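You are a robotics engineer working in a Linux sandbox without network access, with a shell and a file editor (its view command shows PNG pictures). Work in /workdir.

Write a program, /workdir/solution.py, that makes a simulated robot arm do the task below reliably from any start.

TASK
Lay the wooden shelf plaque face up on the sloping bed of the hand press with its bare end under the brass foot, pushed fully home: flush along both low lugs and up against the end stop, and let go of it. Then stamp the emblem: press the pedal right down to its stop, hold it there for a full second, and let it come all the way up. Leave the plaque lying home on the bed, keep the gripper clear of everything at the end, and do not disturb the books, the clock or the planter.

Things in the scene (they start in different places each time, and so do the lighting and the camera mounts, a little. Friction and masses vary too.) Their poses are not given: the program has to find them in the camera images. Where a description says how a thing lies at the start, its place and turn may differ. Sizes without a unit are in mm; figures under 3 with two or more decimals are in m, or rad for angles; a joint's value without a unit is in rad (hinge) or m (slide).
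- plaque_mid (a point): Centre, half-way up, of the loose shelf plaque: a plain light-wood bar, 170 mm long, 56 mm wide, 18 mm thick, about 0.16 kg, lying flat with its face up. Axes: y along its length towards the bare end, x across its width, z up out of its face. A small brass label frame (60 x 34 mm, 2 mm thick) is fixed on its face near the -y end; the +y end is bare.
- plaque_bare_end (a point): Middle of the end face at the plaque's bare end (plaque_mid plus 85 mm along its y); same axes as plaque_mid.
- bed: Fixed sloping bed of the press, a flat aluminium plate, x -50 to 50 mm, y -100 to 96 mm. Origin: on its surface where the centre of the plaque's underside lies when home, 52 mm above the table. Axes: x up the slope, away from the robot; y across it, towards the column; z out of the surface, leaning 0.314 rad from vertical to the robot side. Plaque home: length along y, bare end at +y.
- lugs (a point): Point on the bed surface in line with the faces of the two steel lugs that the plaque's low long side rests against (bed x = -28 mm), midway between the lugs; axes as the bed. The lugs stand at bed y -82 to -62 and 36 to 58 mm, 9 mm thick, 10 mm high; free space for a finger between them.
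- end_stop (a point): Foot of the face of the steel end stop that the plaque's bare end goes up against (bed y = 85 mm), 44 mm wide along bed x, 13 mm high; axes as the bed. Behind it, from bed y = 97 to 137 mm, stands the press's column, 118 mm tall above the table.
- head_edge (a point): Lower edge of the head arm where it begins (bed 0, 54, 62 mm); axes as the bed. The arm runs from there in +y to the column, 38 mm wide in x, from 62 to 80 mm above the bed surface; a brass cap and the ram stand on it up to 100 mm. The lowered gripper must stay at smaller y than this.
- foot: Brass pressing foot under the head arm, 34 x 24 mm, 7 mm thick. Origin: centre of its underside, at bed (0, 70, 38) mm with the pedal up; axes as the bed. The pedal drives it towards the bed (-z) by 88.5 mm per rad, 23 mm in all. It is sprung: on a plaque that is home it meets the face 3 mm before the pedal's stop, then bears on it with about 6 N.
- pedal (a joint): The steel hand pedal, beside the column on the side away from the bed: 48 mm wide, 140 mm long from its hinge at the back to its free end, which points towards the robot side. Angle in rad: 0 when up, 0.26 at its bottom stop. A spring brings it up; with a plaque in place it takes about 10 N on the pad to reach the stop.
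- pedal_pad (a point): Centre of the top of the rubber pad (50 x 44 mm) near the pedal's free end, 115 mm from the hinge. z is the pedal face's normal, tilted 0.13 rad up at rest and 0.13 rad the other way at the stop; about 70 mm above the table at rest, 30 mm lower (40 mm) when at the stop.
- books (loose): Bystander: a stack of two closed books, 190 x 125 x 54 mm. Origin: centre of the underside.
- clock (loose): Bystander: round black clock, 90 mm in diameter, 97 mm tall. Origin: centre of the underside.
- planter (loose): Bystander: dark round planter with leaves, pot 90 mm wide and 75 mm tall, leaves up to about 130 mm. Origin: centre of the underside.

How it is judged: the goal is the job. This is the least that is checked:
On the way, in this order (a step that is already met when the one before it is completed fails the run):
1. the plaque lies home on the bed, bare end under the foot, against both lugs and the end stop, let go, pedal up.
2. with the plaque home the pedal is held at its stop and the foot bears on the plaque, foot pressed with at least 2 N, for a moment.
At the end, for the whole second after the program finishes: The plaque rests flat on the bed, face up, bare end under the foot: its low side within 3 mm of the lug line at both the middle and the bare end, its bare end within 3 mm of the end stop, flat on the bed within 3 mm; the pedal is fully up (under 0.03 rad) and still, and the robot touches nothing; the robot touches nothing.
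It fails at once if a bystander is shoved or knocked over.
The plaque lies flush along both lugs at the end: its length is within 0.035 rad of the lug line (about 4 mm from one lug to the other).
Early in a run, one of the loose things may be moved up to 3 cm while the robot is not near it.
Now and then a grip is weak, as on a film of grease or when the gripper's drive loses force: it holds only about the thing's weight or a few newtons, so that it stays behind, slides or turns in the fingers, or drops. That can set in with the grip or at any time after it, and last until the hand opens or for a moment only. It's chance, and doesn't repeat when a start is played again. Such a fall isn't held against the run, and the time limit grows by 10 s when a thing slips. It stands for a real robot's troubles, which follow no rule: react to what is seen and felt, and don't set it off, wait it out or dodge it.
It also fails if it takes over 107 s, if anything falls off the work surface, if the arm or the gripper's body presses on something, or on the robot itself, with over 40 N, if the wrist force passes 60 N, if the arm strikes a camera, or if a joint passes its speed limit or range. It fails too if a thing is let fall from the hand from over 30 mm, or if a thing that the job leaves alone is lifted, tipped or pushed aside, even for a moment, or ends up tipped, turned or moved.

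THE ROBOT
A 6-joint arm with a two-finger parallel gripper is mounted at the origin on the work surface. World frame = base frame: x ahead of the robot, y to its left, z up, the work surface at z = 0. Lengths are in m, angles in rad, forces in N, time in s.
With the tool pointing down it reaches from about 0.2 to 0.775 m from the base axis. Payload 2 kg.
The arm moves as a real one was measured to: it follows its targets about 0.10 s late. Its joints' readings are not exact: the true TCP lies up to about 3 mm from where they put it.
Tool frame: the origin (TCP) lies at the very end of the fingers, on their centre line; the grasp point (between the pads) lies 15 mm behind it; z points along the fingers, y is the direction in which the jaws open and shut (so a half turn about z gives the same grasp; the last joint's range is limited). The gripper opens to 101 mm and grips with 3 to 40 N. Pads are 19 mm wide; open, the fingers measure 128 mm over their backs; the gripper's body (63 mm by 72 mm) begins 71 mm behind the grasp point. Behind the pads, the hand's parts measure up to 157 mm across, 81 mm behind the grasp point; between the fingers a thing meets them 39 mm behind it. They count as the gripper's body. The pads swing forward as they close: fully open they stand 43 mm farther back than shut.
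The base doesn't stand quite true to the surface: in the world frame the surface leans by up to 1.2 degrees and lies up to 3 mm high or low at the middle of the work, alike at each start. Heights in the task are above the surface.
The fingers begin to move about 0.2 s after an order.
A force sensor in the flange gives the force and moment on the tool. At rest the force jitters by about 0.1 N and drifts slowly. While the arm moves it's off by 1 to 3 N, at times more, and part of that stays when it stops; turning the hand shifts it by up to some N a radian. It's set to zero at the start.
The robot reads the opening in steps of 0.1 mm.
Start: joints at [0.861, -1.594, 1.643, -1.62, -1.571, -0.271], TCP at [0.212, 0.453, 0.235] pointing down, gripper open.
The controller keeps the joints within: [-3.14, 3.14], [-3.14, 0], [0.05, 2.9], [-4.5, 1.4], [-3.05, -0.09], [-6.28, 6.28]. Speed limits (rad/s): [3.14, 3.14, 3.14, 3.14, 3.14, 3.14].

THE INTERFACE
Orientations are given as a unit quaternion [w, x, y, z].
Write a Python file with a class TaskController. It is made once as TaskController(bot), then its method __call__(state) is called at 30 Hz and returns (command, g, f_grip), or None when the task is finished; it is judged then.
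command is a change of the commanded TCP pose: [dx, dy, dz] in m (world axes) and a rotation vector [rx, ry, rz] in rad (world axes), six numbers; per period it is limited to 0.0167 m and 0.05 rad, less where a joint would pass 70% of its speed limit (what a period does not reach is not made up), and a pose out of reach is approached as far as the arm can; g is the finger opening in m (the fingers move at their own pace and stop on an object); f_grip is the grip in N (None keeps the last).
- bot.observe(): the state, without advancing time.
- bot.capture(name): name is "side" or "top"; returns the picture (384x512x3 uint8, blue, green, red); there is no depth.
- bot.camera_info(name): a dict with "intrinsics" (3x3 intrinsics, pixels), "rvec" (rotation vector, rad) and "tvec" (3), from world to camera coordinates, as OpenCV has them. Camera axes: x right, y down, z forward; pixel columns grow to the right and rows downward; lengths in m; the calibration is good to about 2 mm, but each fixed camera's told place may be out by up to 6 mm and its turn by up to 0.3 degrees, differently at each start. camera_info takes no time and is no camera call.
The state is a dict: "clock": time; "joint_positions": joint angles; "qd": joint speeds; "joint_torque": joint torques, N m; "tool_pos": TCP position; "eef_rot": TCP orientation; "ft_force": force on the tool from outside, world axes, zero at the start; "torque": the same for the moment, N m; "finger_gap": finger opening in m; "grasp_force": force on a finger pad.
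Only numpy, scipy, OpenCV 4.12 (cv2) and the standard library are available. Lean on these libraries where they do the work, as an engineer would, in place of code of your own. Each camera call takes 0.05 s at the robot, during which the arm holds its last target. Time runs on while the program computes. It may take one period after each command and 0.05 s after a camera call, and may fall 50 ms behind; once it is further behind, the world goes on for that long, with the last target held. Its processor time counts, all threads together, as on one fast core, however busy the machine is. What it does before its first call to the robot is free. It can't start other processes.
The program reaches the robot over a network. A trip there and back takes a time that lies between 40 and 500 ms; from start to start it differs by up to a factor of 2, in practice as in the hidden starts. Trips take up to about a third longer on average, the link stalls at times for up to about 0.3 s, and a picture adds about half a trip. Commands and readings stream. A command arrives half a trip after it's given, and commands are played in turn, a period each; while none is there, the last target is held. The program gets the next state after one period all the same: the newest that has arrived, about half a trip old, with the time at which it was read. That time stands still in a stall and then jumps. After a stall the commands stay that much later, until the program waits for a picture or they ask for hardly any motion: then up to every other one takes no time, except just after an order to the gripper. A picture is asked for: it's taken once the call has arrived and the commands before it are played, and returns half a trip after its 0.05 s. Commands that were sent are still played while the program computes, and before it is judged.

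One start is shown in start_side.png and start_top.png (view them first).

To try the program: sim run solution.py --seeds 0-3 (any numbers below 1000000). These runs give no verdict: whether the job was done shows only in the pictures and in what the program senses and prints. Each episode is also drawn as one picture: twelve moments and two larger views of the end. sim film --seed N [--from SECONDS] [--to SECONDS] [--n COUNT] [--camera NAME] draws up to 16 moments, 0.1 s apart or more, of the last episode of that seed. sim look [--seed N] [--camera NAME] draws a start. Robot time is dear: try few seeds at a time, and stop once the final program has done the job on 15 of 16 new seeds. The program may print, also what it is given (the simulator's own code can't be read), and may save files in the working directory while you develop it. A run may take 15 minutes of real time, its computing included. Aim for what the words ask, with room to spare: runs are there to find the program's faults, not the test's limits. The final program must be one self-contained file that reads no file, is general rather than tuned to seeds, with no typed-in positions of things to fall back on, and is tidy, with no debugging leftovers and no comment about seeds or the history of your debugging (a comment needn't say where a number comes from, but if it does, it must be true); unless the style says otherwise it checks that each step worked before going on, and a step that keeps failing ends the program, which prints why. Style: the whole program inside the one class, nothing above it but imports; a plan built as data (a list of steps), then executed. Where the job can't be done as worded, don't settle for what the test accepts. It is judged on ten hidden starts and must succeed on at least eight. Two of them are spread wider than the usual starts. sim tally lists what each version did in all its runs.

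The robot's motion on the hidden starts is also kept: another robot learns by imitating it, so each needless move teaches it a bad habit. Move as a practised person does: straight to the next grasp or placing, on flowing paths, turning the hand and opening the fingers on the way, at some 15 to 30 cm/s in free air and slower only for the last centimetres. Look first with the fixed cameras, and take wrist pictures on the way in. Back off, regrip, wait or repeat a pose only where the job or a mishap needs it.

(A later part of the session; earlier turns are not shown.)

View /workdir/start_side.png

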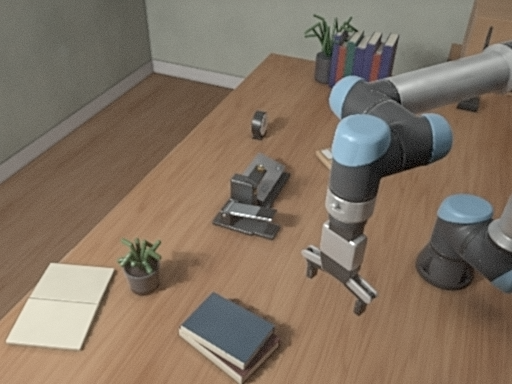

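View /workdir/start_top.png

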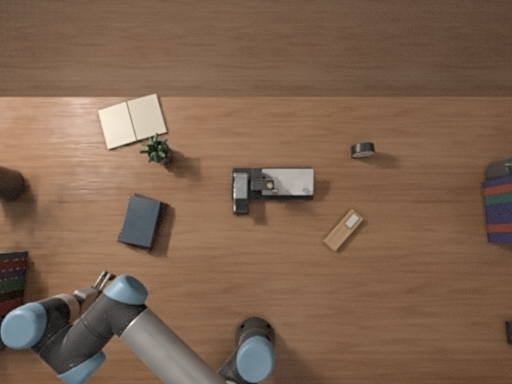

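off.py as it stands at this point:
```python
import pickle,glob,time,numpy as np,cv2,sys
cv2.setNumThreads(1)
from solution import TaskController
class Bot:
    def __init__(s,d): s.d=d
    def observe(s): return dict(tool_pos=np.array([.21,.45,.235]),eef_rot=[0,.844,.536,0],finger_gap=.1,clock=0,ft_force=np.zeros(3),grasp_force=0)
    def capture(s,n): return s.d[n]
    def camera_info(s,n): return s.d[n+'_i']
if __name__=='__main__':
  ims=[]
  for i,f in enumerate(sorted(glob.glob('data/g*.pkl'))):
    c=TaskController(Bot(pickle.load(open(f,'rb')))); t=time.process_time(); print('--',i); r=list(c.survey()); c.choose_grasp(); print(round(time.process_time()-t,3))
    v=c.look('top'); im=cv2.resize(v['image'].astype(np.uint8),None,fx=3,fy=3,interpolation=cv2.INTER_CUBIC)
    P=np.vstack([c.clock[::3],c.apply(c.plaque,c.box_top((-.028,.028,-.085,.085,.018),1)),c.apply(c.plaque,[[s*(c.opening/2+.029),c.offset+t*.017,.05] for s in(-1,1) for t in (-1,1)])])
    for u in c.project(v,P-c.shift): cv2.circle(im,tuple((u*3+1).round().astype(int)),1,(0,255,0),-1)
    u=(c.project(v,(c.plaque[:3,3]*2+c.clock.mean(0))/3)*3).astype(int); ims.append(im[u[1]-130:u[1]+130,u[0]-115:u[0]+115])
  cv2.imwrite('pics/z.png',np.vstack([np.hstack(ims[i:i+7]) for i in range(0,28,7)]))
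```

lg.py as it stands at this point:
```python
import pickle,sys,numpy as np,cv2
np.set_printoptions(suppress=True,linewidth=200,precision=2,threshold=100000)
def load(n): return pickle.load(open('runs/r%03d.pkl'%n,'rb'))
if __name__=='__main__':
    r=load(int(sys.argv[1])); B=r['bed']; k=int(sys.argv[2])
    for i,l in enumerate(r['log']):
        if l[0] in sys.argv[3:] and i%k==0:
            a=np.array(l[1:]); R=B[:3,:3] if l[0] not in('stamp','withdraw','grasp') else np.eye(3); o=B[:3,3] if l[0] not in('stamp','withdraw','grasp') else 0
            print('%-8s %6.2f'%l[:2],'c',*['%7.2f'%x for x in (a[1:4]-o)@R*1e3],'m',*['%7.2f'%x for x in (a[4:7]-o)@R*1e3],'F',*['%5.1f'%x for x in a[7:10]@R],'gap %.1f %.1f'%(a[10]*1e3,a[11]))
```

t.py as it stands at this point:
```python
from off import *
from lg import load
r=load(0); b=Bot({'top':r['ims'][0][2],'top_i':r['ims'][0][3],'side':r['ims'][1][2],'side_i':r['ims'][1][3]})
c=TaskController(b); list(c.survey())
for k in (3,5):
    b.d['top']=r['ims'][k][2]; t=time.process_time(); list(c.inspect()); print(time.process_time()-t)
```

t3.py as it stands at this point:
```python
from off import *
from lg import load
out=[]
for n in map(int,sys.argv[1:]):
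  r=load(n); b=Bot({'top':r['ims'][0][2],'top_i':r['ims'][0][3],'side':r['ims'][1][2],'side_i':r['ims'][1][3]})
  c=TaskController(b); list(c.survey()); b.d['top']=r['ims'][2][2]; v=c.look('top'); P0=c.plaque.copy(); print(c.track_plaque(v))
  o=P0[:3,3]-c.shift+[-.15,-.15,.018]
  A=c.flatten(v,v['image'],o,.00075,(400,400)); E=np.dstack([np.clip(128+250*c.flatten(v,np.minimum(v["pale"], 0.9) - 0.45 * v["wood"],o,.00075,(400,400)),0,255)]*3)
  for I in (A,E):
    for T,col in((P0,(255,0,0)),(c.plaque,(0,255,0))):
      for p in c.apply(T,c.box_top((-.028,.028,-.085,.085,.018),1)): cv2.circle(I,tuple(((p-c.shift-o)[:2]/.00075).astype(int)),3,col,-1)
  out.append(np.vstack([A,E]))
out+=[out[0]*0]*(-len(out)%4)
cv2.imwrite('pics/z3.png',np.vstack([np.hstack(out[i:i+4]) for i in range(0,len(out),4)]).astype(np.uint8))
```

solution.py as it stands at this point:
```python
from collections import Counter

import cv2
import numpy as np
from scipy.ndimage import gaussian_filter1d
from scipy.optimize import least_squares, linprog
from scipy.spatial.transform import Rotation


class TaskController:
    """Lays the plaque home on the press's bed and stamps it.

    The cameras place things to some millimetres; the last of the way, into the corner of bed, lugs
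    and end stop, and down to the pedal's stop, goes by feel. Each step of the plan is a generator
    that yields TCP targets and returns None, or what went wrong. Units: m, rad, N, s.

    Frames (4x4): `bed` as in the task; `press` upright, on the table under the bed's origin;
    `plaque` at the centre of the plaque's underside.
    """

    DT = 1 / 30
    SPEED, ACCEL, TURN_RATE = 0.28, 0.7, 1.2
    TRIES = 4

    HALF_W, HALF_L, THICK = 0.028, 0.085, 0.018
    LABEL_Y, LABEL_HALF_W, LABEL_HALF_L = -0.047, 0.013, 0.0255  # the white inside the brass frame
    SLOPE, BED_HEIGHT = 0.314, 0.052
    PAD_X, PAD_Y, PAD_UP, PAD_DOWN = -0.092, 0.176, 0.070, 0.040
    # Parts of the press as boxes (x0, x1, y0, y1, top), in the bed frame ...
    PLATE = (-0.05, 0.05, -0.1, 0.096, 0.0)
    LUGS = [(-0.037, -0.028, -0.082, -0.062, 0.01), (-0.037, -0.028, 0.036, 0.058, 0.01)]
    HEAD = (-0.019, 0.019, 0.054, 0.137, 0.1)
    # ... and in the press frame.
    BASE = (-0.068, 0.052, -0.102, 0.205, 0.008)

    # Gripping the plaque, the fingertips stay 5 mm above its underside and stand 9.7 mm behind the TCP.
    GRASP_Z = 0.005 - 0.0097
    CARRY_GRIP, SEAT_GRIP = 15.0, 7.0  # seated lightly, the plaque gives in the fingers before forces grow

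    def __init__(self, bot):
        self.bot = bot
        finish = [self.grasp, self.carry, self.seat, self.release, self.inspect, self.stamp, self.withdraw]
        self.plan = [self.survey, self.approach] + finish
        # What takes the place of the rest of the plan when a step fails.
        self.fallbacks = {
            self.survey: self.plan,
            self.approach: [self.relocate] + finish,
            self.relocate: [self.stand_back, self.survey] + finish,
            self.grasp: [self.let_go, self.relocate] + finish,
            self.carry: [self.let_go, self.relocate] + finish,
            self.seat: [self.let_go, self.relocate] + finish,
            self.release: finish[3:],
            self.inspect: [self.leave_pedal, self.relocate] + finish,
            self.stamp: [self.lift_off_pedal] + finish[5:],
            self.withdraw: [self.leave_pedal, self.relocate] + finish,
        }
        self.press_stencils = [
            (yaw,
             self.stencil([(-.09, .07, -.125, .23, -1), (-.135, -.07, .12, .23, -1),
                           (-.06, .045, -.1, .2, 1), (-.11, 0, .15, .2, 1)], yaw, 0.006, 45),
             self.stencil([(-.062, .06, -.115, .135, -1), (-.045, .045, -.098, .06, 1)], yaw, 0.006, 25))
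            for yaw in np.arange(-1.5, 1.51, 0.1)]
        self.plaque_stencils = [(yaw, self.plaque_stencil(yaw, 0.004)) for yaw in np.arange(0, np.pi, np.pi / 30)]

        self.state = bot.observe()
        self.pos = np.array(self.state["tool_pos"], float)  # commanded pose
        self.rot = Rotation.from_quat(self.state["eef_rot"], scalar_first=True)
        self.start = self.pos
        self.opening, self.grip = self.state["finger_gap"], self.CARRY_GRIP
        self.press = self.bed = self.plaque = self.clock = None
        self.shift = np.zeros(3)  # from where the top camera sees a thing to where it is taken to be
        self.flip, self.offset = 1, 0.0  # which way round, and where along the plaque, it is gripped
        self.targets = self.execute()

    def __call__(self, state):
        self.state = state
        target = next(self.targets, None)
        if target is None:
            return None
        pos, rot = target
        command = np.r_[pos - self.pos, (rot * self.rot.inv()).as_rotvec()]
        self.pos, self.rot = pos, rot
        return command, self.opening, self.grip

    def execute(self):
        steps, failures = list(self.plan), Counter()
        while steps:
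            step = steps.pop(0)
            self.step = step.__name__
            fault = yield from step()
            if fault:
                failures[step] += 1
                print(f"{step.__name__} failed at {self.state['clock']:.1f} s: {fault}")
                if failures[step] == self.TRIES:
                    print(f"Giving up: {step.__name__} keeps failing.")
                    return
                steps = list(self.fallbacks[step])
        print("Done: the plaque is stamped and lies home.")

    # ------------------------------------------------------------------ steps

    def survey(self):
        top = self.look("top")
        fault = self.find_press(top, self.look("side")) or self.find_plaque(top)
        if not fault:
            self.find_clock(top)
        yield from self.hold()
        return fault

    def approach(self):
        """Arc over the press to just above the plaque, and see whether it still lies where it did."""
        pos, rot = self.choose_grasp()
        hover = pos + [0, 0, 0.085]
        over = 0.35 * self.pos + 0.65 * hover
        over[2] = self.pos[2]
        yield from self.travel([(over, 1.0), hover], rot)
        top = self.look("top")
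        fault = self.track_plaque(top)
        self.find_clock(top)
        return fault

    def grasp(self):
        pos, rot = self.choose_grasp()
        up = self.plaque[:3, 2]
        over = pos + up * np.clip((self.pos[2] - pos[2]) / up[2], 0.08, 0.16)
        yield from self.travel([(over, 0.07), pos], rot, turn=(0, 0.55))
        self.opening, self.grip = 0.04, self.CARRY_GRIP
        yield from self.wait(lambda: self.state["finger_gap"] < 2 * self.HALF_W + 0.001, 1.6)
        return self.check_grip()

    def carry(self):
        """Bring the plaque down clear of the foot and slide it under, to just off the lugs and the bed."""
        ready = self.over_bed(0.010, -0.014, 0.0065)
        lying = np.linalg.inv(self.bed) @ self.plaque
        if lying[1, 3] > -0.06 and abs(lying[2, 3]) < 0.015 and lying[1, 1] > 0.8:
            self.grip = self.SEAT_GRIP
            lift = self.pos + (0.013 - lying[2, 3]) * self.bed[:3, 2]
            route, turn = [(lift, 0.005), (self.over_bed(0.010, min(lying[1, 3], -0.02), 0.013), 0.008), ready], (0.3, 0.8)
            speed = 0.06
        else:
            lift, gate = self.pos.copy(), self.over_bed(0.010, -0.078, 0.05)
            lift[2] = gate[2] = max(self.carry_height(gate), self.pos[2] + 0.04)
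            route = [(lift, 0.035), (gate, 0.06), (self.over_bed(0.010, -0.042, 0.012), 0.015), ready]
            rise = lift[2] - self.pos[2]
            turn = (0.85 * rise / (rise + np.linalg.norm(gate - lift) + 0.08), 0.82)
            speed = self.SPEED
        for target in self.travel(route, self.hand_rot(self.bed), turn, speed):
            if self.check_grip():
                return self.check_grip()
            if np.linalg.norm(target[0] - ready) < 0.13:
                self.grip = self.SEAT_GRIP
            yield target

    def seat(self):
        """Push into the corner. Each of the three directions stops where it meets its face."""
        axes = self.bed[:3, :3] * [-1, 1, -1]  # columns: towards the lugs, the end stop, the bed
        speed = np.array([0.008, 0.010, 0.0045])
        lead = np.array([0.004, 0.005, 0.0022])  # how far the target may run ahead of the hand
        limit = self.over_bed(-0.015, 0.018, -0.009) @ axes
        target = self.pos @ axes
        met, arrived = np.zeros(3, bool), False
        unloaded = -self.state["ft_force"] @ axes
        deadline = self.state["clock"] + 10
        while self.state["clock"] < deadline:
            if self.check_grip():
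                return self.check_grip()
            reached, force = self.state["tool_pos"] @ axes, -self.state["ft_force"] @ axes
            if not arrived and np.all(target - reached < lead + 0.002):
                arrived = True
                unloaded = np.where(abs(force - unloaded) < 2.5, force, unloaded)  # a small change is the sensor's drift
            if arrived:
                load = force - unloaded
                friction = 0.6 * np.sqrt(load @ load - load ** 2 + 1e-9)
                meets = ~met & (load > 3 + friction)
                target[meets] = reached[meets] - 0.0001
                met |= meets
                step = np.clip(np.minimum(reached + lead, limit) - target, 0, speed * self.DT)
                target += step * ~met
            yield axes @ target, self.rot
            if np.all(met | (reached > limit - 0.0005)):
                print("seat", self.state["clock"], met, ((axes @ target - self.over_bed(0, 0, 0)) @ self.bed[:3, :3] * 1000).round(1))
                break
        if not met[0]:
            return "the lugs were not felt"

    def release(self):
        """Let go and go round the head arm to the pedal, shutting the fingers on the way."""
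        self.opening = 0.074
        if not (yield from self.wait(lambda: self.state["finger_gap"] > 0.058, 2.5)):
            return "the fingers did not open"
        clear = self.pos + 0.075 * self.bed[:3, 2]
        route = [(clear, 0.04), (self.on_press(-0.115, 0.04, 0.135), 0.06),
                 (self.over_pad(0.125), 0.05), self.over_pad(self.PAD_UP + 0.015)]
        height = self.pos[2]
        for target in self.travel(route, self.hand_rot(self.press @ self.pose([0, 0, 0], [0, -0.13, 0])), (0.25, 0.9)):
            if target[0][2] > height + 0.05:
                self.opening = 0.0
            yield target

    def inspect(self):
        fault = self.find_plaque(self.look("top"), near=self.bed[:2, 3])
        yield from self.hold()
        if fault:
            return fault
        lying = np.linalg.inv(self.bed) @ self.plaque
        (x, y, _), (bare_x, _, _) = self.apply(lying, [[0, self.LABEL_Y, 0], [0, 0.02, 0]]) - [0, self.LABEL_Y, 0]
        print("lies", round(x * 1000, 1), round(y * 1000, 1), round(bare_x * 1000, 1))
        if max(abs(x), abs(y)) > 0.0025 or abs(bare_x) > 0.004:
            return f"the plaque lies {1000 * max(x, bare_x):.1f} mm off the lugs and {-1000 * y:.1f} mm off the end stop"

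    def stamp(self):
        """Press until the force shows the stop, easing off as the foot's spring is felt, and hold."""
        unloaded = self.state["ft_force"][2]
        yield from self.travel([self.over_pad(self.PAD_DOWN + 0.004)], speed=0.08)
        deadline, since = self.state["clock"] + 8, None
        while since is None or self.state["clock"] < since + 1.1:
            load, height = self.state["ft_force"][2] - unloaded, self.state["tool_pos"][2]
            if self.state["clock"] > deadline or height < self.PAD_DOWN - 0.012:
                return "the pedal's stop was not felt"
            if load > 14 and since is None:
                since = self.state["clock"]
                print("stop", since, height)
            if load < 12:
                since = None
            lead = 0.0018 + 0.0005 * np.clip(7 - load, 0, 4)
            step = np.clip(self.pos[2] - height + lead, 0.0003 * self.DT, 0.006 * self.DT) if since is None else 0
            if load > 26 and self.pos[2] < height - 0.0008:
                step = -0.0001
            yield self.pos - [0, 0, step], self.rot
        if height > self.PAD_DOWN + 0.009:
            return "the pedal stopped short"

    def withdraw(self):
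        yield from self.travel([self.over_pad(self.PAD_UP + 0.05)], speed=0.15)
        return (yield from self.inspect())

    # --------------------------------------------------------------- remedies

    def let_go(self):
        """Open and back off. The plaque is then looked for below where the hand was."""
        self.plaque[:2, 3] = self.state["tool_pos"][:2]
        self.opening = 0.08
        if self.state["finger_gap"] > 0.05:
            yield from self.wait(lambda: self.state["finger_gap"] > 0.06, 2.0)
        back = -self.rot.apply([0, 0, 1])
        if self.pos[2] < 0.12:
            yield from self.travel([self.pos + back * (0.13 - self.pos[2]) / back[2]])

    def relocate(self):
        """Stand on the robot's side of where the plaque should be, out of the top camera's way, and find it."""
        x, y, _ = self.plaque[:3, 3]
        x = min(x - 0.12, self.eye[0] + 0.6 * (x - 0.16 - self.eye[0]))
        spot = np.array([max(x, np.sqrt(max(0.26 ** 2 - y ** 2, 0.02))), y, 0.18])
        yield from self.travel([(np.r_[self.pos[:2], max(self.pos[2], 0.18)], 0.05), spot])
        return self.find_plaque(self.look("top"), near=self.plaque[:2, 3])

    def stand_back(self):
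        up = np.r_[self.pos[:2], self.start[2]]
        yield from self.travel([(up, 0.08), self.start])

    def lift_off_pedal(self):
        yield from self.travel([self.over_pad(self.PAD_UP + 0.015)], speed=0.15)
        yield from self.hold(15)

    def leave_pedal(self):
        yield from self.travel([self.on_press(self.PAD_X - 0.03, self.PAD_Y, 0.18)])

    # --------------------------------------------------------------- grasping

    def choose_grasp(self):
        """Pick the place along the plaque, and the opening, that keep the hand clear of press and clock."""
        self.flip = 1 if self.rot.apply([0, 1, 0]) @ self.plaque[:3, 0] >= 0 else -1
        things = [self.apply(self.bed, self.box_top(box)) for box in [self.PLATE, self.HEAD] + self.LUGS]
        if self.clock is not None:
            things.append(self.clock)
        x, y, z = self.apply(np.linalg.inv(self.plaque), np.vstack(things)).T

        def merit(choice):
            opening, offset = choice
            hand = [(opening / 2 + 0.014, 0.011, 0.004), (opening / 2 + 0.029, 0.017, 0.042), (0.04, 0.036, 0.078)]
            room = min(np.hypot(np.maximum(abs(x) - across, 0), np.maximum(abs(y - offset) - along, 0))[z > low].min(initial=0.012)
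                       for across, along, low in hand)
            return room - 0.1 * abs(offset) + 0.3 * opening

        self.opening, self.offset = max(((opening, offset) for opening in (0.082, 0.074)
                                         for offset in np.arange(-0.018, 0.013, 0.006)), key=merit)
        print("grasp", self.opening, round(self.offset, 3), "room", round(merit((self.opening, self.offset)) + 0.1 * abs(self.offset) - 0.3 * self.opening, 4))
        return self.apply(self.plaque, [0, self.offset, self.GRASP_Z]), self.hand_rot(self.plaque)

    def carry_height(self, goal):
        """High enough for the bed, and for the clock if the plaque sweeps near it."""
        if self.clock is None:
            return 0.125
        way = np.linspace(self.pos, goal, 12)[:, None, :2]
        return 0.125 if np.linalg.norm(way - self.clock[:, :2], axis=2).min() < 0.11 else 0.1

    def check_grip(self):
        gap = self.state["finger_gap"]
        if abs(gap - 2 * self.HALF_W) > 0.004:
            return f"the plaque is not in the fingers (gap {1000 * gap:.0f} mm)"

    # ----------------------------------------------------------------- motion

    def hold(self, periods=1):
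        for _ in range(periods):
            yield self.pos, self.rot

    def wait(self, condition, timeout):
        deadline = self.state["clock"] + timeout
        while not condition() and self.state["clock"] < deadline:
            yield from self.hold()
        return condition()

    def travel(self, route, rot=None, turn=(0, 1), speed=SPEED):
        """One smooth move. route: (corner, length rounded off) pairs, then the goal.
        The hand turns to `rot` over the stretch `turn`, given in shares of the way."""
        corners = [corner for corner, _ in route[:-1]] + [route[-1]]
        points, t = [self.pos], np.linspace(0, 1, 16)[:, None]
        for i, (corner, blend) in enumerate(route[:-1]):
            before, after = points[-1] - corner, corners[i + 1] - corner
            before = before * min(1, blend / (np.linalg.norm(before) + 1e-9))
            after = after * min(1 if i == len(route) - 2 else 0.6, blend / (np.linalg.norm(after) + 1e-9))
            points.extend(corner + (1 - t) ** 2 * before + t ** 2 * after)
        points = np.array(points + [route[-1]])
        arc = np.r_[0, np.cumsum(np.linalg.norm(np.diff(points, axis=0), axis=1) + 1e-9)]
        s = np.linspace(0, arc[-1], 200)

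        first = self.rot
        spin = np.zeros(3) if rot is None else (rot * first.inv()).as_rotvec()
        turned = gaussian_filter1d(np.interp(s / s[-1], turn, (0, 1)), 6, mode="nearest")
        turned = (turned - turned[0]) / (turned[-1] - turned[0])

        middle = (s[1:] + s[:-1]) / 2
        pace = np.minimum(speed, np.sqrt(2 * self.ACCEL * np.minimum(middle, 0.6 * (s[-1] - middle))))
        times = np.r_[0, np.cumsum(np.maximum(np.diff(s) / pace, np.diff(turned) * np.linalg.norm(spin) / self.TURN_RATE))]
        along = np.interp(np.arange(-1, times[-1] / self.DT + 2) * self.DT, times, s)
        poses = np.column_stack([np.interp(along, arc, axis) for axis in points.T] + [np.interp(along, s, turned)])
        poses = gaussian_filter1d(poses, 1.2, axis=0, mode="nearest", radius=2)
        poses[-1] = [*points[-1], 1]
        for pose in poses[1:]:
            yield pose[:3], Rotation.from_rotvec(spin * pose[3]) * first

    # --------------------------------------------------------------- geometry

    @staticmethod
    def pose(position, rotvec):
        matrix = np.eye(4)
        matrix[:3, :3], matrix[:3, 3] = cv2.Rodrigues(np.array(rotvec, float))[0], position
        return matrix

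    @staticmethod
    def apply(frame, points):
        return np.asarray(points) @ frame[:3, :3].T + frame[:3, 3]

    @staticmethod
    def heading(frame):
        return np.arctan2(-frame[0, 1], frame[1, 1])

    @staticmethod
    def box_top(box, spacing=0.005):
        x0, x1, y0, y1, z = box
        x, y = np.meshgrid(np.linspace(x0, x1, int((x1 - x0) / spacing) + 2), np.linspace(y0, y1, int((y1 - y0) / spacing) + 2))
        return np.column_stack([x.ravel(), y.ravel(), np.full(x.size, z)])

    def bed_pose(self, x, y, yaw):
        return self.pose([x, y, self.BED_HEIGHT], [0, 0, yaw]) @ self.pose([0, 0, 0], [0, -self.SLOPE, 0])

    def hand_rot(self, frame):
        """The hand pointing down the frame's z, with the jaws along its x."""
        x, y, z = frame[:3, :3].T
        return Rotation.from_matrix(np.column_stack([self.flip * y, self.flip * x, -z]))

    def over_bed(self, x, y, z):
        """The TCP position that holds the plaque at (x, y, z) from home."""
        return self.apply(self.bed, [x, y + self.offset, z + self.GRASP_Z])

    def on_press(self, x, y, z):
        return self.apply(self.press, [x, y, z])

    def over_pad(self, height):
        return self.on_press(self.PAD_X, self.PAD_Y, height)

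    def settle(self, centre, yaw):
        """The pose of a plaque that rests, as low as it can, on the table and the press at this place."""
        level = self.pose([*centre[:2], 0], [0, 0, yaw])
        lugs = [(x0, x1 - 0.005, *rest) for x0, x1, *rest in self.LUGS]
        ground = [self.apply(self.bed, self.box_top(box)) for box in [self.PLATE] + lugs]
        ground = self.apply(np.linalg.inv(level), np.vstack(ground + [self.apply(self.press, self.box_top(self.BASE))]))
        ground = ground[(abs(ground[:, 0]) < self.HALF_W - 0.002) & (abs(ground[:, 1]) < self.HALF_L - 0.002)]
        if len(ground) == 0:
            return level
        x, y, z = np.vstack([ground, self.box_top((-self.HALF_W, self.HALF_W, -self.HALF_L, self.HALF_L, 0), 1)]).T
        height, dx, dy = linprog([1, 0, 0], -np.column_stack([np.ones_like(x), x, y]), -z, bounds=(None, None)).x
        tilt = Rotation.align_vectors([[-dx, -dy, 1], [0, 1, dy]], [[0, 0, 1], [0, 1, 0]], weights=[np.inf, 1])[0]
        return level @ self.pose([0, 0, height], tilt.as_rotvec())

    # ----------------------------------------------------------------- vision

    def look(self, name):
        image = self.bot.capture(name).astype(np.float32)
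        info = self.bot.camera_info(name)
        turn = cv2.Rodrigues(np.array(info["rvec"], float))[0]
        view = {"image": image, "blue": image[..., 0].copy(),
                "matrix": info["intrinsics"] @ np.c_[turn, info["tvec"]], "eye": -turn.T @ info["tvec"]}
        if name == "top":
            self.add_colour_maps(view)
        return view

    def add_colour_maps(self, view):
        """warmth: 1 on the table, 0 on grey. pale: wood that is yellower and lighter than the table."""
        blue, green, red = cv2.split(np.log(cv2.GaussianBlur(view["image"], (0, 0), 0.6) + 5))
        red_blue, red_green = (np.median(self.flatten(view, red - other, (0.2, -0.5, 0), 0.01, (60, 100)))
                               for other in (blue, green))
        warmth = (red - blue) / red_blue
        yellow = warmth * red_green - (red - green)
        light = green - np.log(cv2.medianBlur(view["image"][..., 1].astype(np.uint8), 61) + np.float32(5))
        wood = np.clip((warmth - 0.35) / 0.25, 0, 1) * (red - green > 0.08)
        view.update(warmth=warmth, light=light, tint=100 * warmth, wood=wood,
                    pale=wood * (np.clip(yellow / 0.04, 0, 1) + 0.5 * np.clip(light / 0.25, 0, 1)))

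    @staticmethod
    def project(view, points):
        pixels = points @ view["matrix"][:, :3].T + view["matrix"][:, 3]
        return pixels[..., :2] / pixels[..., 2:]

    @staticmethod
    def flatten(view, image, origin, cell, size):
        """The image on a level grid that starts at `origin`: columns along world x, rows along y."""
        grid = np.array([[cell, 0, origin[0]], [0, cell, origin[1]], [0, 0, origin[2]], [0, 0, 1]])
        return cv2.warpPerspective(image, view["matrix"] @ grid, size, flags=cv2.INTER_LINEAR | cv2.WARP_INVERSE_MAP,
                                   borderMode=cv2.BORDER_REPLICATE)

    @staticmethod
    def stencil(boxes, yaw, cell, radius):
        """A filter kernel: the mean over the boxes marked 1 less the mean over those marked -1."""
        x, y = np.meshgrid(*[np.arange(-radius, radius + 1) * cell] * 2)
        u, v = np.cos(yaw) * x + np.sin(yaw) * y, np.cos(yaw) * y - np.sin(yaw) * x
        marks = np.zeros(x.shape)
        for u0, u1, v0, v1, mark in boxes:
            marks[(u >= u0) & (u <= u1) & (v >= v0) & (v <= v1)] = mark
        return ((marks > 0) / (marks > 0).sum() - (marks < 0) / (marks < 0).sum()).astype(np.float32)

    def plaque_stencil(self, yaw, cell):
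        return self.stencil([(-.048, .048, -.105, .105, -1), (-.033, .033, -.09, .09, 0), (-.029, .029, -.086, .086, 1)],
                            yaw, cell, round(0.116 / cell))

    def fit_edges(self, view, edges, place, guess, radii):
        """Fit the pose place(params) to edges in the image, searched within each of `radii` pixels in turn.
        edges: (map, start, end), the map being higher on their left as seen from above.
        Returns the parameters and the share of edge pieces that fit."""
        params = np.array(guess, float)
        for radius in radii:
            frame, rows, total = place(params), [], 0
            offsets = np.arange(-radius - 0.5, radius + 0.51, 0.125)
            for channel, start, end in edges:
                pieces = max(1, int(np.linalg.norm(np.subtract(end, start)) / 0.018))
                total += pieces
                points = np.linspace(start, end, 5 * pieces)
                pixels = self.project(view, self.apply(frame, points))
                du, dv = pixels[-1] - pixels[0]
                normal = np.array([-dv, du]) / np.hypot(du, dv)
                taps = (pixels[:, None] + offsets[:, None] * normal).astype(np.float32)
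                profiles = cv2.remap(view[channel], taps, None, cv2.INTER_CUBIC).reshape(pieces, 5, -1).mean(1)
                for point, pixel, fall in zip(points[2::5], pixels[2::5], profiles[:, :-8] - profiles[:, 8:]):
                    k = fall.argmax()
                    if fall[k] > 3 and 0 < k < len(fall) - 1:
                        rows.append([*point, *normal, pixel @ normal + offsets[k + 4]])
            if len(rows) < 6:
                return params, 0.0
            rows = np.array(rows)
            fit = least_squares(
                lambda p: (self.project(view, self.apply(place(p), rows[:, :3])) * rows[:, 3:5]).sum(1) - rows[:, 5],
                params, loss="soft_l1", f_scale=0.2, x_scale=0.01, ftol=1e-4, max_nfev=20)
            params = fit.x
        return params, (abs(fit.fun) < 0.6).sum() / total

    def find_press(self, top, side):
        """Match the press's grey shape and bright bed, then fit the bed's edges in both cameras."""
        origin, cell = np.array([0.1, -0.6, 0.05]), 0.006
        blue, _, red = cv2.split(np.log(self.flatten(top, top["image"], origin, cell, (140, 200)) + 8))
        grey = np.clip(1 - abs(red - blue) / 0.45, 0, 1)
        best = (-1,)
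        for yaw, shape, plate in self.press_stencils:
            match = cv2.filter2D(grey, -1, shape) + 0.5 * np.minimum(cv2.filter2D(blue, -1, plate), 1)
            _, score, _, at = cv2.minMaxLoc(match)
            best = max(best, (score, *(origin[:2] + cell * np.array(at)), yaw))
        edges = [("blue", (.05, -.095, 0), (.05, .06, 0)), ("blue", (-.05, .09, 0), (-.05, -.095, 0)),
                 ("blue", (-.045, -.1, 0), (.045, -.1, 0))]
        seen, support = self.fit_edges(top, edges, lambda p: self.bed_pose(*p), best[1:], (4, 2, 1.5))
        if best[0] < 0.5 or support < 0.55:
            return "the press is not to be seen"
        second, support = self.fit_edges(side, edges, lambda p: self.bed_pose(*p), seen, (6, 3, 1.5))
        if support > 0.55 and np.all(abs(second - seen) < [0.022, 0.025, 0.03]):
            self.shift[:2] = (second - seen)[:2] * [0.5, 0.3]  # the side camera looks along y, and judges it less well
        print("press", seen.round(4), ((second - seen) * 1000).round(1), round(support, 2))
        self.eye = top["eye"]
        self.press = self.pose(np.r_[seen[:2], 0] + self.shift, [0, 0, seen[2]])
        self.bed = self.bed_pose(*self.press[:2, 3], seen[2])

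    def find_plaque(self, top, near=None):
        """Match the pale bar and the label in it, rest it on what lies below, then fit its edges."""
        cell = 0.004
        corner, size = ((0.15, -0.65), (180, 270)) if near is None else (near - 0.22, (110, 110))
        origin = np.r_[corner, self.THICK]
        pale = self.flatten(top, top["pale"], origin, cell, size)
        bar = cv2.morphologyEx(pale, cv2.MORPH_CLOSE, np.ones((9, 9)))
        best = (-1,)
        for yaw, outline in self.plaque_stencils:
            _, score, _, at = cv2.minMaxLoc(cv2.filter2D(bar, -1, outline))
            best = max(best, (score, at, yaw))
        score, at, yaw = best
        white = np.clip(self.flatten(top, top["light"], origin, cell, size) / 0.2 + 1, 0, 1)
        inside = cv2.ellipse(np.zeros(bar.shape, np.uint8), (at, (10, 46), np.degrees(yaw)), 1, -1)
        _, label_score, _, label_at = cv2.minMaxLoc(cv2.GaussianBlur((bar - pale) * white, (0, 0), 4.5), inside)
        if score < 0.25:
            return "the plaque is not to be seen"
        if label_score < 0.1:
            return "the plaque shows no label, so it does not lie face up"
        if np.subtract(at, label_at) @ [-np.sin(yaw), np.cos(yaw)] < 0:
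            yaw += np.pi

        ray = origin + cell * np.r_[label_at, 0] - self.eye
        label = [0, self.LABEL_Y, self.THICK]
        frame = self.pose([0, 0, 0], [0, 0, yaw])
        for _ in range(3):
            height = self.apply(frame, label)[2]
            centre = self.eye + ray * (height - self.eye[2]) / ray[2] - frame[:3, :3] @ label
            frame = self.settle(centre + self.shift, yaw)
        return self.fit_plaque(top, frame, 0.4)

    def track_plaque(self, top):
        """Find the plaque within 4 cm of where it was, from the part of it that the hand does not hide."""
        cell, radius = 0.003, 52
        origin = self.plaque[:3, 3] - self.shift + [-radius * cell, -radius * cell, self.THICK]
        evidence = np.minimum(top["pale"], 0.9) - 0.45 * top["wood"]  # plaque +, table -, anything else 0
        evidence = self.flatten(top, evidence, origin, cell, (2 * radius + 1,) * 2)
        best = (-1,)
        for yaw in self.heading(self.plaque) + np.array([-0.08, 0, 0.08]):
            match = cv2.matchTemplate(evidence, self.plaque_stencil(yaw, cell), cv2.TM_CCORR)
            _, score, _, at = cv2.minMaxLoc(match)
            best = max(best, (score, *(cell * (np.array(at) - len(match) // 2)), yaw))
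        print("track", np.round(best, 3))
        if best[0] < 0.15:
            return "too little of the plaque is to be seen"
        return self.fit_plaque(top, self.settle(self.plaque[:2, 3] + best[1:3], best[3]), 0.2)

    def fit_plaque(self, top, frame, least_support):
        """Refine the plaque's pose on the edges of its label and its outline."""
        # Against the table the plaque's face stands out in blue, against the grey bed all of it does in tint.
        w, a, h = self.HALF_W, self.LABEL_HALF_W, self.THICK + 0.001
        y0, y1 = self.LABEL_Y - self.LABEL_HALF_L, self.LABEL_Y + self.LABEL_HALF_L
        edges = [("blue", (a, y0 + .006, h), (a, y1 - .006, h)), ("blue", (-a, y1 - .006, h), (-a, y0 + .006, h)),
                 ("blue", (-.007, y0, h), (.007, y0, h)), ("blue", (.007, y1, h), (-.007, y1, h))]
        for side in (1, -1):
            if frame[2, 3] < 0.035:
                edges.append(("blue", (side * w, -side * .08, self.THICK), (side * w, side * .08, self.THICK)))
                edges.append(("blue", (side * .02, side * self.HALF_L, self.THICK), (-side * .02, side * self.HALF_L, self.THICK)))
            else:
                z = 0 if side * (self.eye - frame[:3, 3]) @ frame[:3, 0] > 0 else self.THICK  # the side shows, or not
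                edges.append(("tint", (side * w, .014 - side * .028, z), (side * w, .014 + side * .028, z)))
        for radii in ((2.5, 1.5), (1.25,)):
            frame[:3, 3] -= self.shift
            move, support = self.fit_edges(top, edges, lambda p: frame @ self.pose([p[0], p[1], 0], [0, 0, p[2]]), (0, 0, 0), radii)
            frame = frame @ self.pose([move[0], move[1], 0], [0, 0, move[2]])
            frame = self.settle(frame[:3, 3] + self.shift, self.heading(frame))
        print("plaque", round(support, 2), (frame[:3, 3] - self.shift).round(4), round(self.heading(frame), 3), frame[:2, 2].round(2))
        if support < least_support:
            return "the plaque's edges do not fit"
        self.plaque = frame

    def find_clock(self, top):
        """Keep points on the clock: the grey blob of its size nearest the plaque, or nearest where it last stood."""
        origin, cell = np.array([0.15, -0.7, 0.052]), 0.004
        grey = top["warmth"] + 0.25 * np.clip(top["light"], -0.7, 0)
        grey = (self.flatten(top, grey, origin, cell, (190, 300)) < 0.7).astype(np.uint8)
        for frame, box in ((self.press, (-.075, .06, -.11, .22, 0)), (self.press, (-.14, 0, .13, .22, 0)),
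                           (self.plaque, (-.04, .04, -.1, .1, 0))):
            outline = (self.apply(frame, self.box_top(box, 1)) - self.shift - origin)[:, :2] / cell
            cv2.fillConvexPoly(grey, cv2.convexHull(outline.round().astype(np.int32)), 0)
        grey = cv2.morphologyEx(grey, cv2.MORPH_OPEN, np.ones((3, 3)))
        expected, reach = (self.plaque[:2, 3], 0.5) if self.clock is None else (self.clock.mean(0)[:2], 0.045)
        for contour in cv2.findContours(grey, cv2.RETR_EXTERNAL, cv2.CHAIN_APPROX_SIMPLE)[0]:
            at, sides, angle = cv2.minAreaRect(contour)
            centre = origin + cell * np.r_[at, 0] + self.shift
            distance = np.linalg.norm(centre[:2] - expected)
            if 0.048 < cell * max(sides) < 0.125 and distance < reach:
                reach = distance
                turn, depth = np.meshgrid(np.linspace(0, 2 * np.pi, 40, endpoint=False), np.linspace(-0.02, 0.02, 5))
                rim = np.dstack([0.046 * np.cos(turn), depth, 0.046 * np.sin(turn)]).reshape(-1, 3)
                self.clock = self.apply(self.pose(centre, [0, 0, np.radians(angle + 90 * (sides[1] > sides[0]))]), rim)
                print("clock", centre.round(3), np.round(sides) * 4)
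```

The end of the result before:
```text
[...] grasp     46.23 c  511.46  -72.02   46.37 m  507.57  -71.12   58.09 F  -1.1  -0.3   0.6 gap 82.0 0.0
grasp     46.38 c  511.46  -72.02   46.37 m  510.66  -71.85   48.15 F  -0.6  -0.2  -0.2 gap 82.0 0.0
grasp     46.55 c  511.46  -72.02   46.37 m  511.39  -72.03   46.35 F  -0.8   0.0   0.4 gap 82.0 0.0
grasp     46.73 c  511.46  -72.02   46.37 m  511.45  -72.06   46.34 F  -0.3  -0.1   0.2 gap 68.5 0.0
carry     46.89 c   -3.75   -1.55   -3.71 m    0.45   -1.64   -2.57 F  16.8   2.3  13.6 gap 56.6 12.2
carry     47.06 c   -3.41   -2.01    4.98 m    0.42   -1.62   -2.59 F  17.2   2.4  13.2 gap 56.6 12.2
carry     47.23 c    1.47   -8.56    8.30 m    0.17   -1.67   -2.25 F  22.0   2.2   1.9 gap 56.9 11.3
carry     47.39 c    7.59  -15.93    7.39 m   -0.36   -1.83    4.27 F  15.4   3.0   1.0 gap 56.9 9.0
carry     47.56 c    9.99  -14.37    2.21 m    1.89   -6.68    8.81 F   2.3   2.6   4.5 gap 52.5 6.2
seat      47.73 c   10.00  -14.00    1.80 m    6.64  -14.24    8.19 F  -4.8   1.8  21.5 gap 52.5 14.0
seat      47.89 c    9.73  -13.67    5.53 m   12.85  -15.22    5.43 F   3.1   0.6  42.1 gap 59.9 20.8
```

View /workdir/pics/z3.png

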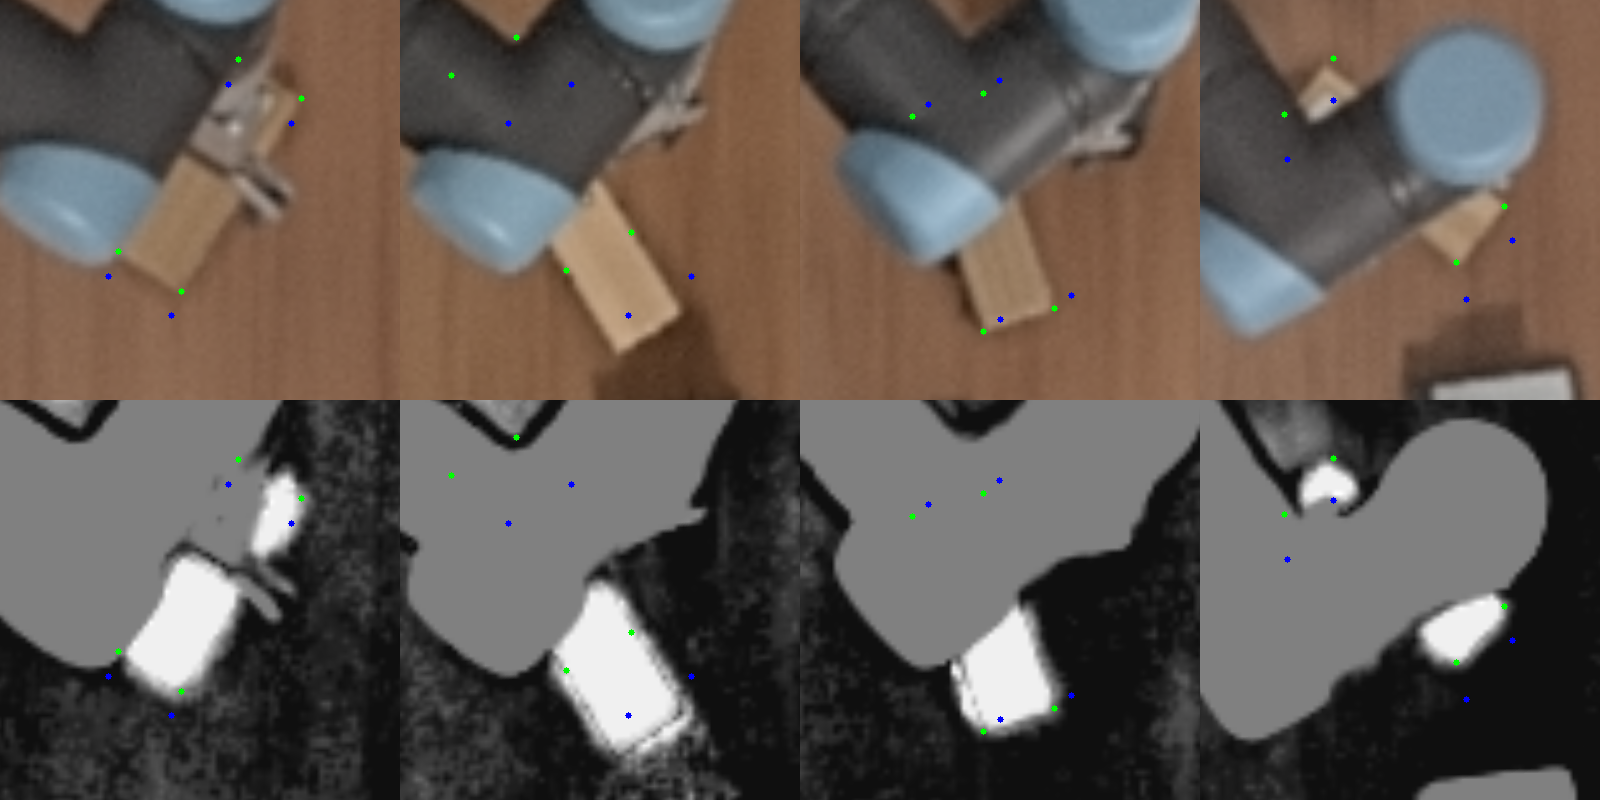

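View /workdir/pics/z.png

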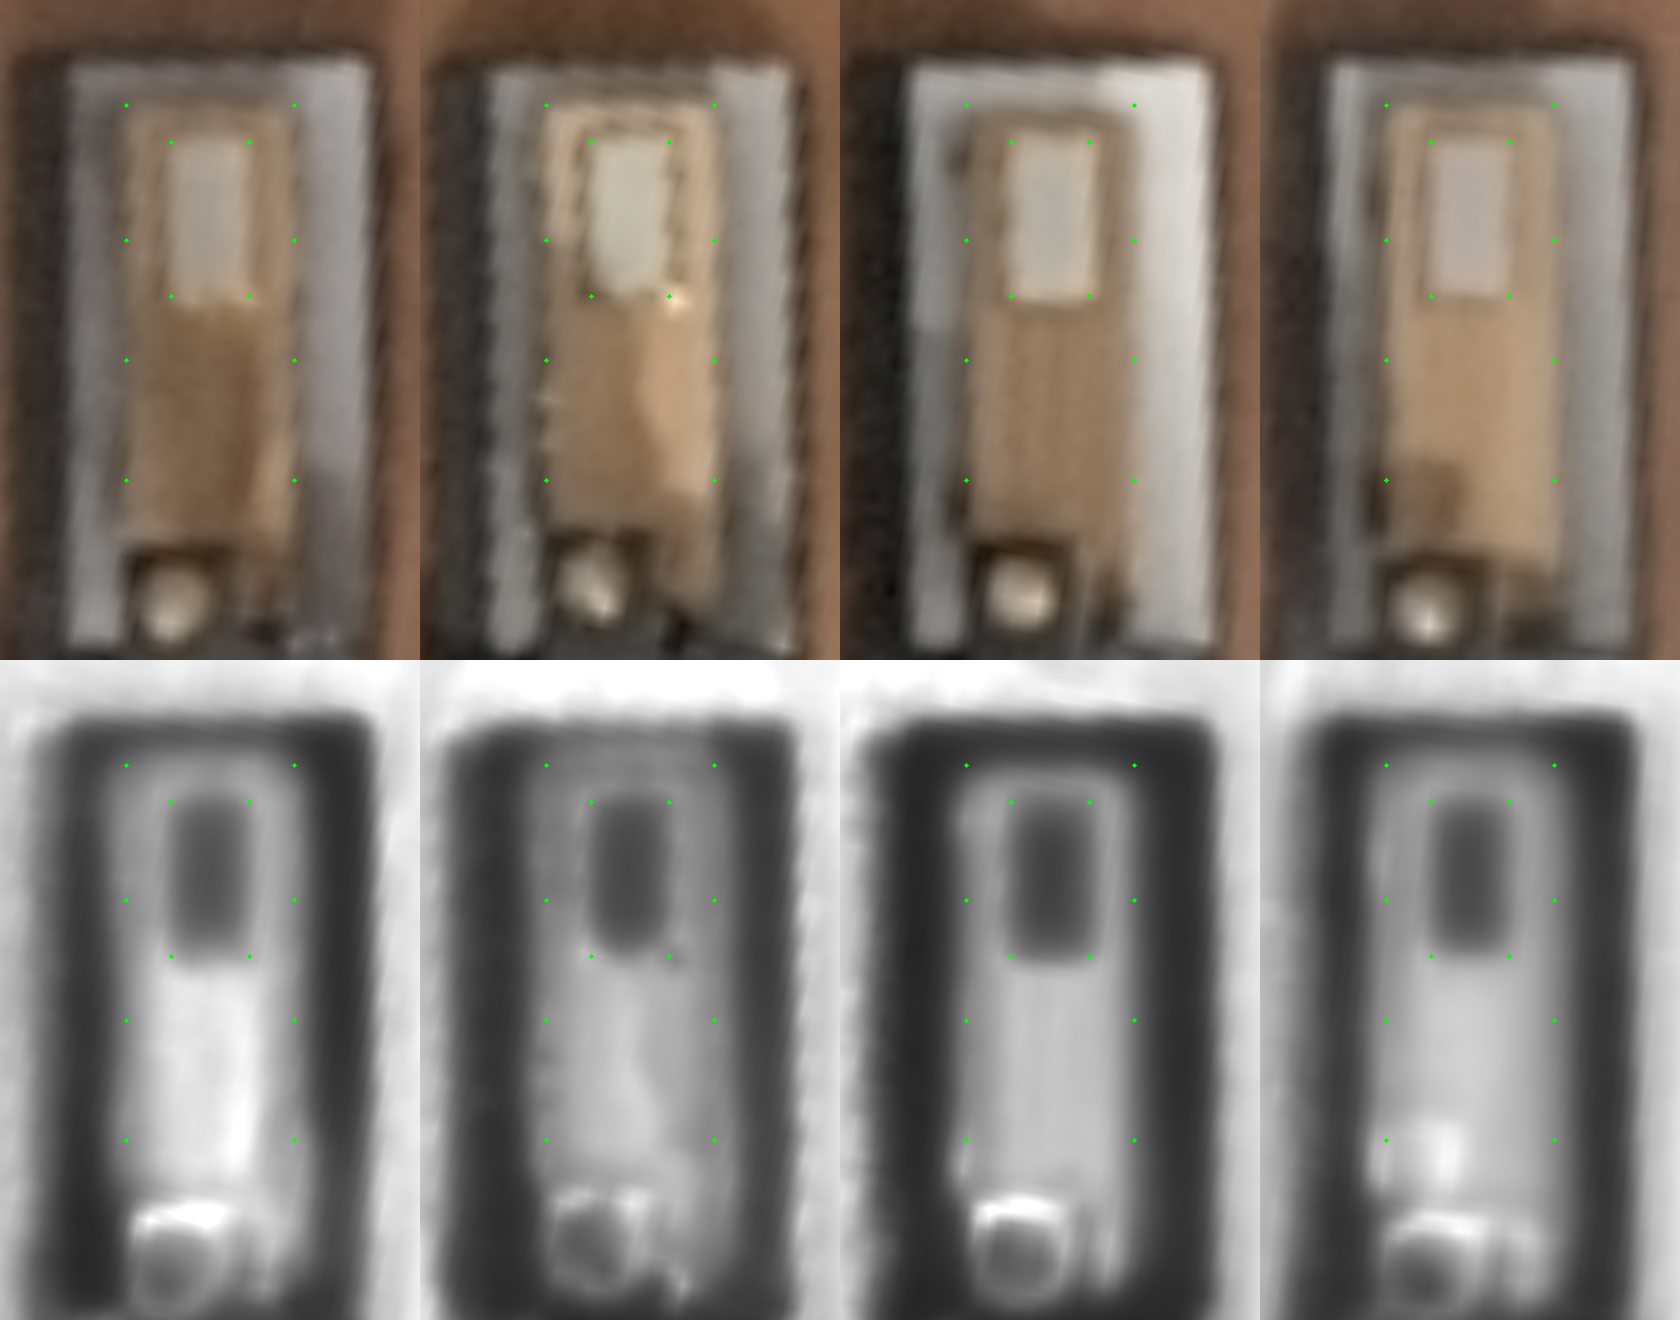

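```bash
cd /workdir; python3 - <<'E'
s=open('solution.py').read()
def rep(a,b):
    global s
    assert s.count(a)==1,a
    s=s.replace(a,b)
def between(a,b,new):
    global s
    i=s.index(a); j=s.index(b,i); s=s[:i]+new+s[j:]
# edges: polarity flag instead of maps
between("    def fit_edges","    def find_press",'''    def fit_edges(self, view, edges, place, guess, radii):
        """Fit the pose place(params) to edges in the image, searched within each of `radii` pixels in turn.
        edges: (start, end, lighter). If `lighter`, the left side, seen from above, is the lighter in blue;
        else any change of colour counts. Returns the parameters and the share of edge pieces that fit."""
        params = np.array(guess, float)
        for radius in radii:
            frame, rows, total = place(params), [], 0
            offsets = np.arange(-radius - 0.5, radius + 0.51, 0.125)
            for start, end, lighter in edges:
                pieces = max(1, int(np.linalg.norm(np.subtract(end, start)) / 0.018))
                total += pieces
                points = np.linspace(start, end, 5 * pieces)
                pixels = self.project(view, self.apply(frame, points))
                du, dv = pixels[-1] - pixels[0]
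                normal = np.array([-dv, du]) / np.hypot(du, dv)
                taps = (pixels[:, None] + offsets[:, None] * normal).astype(np.float32)
                profiles = cv2.remap(view["image"], taps, None, cv2.INTER_CUBIC).reshape(pieces, 5, -1, 3).mean(1)
                falls = profiles[:, :-8] - profiles[:, 8:]
                falls = falls[..., 0] if lighter else abs(falls).max(2)
                for point, pixel, fall in zip(points[2::5], pixels[2::5], falls):
                    k = fall.argmax()
                    if fall[k] > 3 and 0 < k < len(fall) - 1:
                        rows.append([*point, *normal, pixel @ normal + offsets[k + 4]])
            if len(rows) < 5:
                return params, 0.0
            rows = np.array(rows)

            def misfit(p):
                pixels = self.project(view, self.apply(place(p), rows[:, :3]))
                return np.r_[(pixels * rows[:, 3:5]).sum(1) - rows[:, 5], (p - guess) * [8, 8, 1]]  # weakly tied to the guess

            fit = least_squares(misfit, params, loss="soft_l1", f_scale=0.2, x_scale=0.01, ftol=1e-4, max_nfev=20)
            params = fit.x
        return params, (abs(fit.fun[:-3]) < 0.6).sum() / total

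''')
between('        edges = [("blue", (.05','        seen, support','''        edges = [((.05, -.095, 0), (.05, .06, 0), True), ((-.05, .09, 0), (-.05, -.095, 0), True),
                 ((-.045, -.1, 0), (.045, -.1, 0), True)]
''')
between("        # Against the table","        for radii in ((2.5",'''        w, l, face = self.HALF_W, self.HALF_L, self.THICK
        a, b, y, z = self.LABEL_HALF_W, self.LABEL_HALF_L, self.LABEL_Y, face + 0.001
        edges = []
        for s in (1, -1):
            edges += [((s * a, y - s * .019, z), (s * a, y + s * .019, z), True),
                      ((s * .007, y + s * b, z), (-s * .007, y + s * b, z), True)]
            if frame[2, 3] < 0.035:
                edges += [((s * w, -s * .08, face), (s * w, s * .08, face), True),
                          ((s * .02, s * l, face), (-s * .02, s * l, face), True)]
            else:  # on the bed, which may look lighter or darker, and with the bare end hidden
                edges.append(((s * w, -.08, face), (s * w, .048, face), False))
''')
rep('''view = {"image": image, "blue": image[..., 0].copy(),
                "matrix"''','''view = {"image": image, "matrix"''')
rep('''        view.update(warmth=warmth, light=light, tint=100 * warmth, wood=wood,
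                    pale=wood * (np.clip(yellow / 0.04, 0, 1) + 0.5 * np.clip(light / 0.25, 0, 1)))
''','''        unshaded = np.clip((light + 0.35) / 0.25, 0, 1)  # deep shadows on the table look yellow too
        view.update(warmth=warmth, light=light, wood=wood,
                    pale=wood * (unshaded * np.clip(yellow / 0.04, 0, 1) + 0.5 * np.clip(light / 0.25, 0, 1)))
''')
rep("hover = pos + [0, 0, 0.085]","hover = pos + [-0.045, 0, 0.08]  # a little short of it, so that the wrist hides less")
between('        lying = np.linalg.inv(self.bed) @ self.plaque\n        if lying[1, 3]',"        else:\n            lift, gate",'''        lying = np.linalg.inv(self.bed) @ self.plaque
        if lying[1, 3] > -0.06 and abs(lying[2, 3]) < 0.015 and lying[1, 1] > 0.8:
            # It is on the bed already, perhaps under the foot: draw it off the lugs, no higher than need be.
            height = 0.005 if lying[2, 3] < 0.002 and abs(lying[0, 1]) < 0.15 else 0.013
            off = self.over_bed(max(lying[0, 3], 0.010), min(lying[1, 3], -0.014), height)
            route, turn, speed = [((self.pos + off) / 2 + 0.3 * height * self.bed[:3, 2], 0.01), (off, 0.005), ready], (0.3, 0.9), 0.06
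''')
rep('''            if np.linalg.norm(target[0] - ready) < 0.13:
                self.grip = self.SEAT_GRIP
''','''            if np.linalg.norm(target[0] - ready) < 0.13:
                self.grip = self.SEAT_GRIP
            if self.state["tool_pos"][2] > ready[2] + 0.02:
                self.free_force = self.state["ft_force"]
''')
rep('''        self.opening, self.grip = 0.04, self.CARRY_GRIP
''','''        self.opening, self.grip, self.free_force = 0.04, self.CARRY_GRIP, self.state["ft_force"]
''')
rep('''        self.targets = self.execute()''','''        self.free_force = np.zeros(3)  # the wrist force when the hand last touched nothing
        self.targets = self.execute()''')
rep('''unloaded = -self.state["ft_force"] @ axes''','''unloaded = -self.free_force @ axes''')
rep("abs(force - unloaded) < 2.5","abs(force - unloaded) < 3.5")
between("            if np.all(met | (reached","    def release",'''            if met.all():
                break
            if np.all(met | (target > limit - 1e-6)):
                deadline = min(deadline, self.state["clock"] + 0.7)
        print("seat", self.state["clock"], met, ((axes @ target - self.over_bed(0, 0, 0)) @ self.bed[:3, :3] * 1000).round(1))
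        if not met[0]:  # a weak grip may keep the other two from being felt; the inspection will tell
            return "the lugs were not felt"

''')
rep('''        return self.apply(self.plaque, [0, self.offset, self.GRASP_Z]), self.hand_rot(self.plaque)''','''        uphill = 0.004 * np.clip(self.plaque[2, 0] / np.sin(self.SLOPE), -1, 1)  # on the bed, shut away from the lugs
        return self.apply(self.plaque, [uphill, self.offset, self.GRASP_Z]), self.hand_rot(self.plaque)''')
open('solution.py','w').write(s)
E
cat > t.py <<'E'
from off import *
from lg import load
import io,contextlib
for f in sorted(glob.glob('runs/*')):
  r=pickle.load(open(f,'rb')); b=Bot({'top':r['ims'][0][2],'top_i':r['ims'][0][3],'side':r['ims'][1][2],'side_i':r['ims'][1][3]})
  o=io.StringIO()
  with contextlib.redirect_stdout(o):
    c=TaskController(b); list(c.survey())
    for i in r['ims']:
      if i[1]=='top' and i[0] in('inspect','withdraw') :
        b.d['top']=i[2]; list(c.inspect())
  L=o.getvalue().split('\n'); print(f,' | '.join(l[5:]+' s'+L[k-1].split()[1] for k,l in enumerate(L) if l.startswith('lies')))
E
python3 t.py; python3 off.py | grep plaque | awk '{printf $2" "}'; python3 t3.py 58745 78453 66346 92002 | grep -A1 track
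```

```text
runs/r000.pkl 0.6 0.3 0.8 s0.8
runs/r001.pkl 1.1 0.3 1.4 s0.9 | 1.0 0.3 1.6 s0.9
runs/r58745.pkl 0.5 1.0 1.0 s0.65 | 0.2 0.9 -0.2 s0.65
runs/r66346.pkl 0.6 -1.6 0.7 s0.8 | 1.2 -1.6 1.1 s0.85 | 1.1 -0.9 1.1 s0.85 | 1.4 -1.1 1.0 s0.85 | 1.2 -1.1 0.9 s0.85 | 1.2 -0.2 0.9 s0.85 | 1.2 -0.4 0.7 s0.7
runs/r78453.pkl 0.2 0.4 0.7 s1.0 | 0.2 0.2 0.6 s1.0 | 0.2 -1.4 0.7 s1.0 | 0.3 -1.4 0.7 s1.0 | 0.2 -1.2 0.5 s1.0
runs/r92002.pkl 0.3 -0.8 0.4 s1.0 | 0.3 -0.8 0.5 s1.0
0.96 1.0 1.0 0.96 1.0 1.0 1.0 0.92 0.92 0.92 0.96 1.0 0.92 1.0 1.0 1.0 1.0 0.96 0.92 0.96 1.0 1.0 1.0 0.92 1.0 1.0 1.0 0.85 track [ 0.43  0.01 -0.01  0.56]
plaque 0.73 [ 0.42 -0.41  0.  ] 0.56 [0. 0.]
--
track [ 0.47 -0.    0.03 -0.48]
plaque 0.54 [ 0.42 -0.31  0.  ] -0.542 [0. 0.]
--
track [ 0.37 -0.01  0.01 -0.24]
plaque 0.42 [ 0.53 -0.29  0.  ] -0.319 [0. 0.]
--
track [ 0.26 -0.   -0.03 -0.83]
plaque 0.38 [ 0.47 -0.18  0.  ] -0.856 [0. 0.]
```

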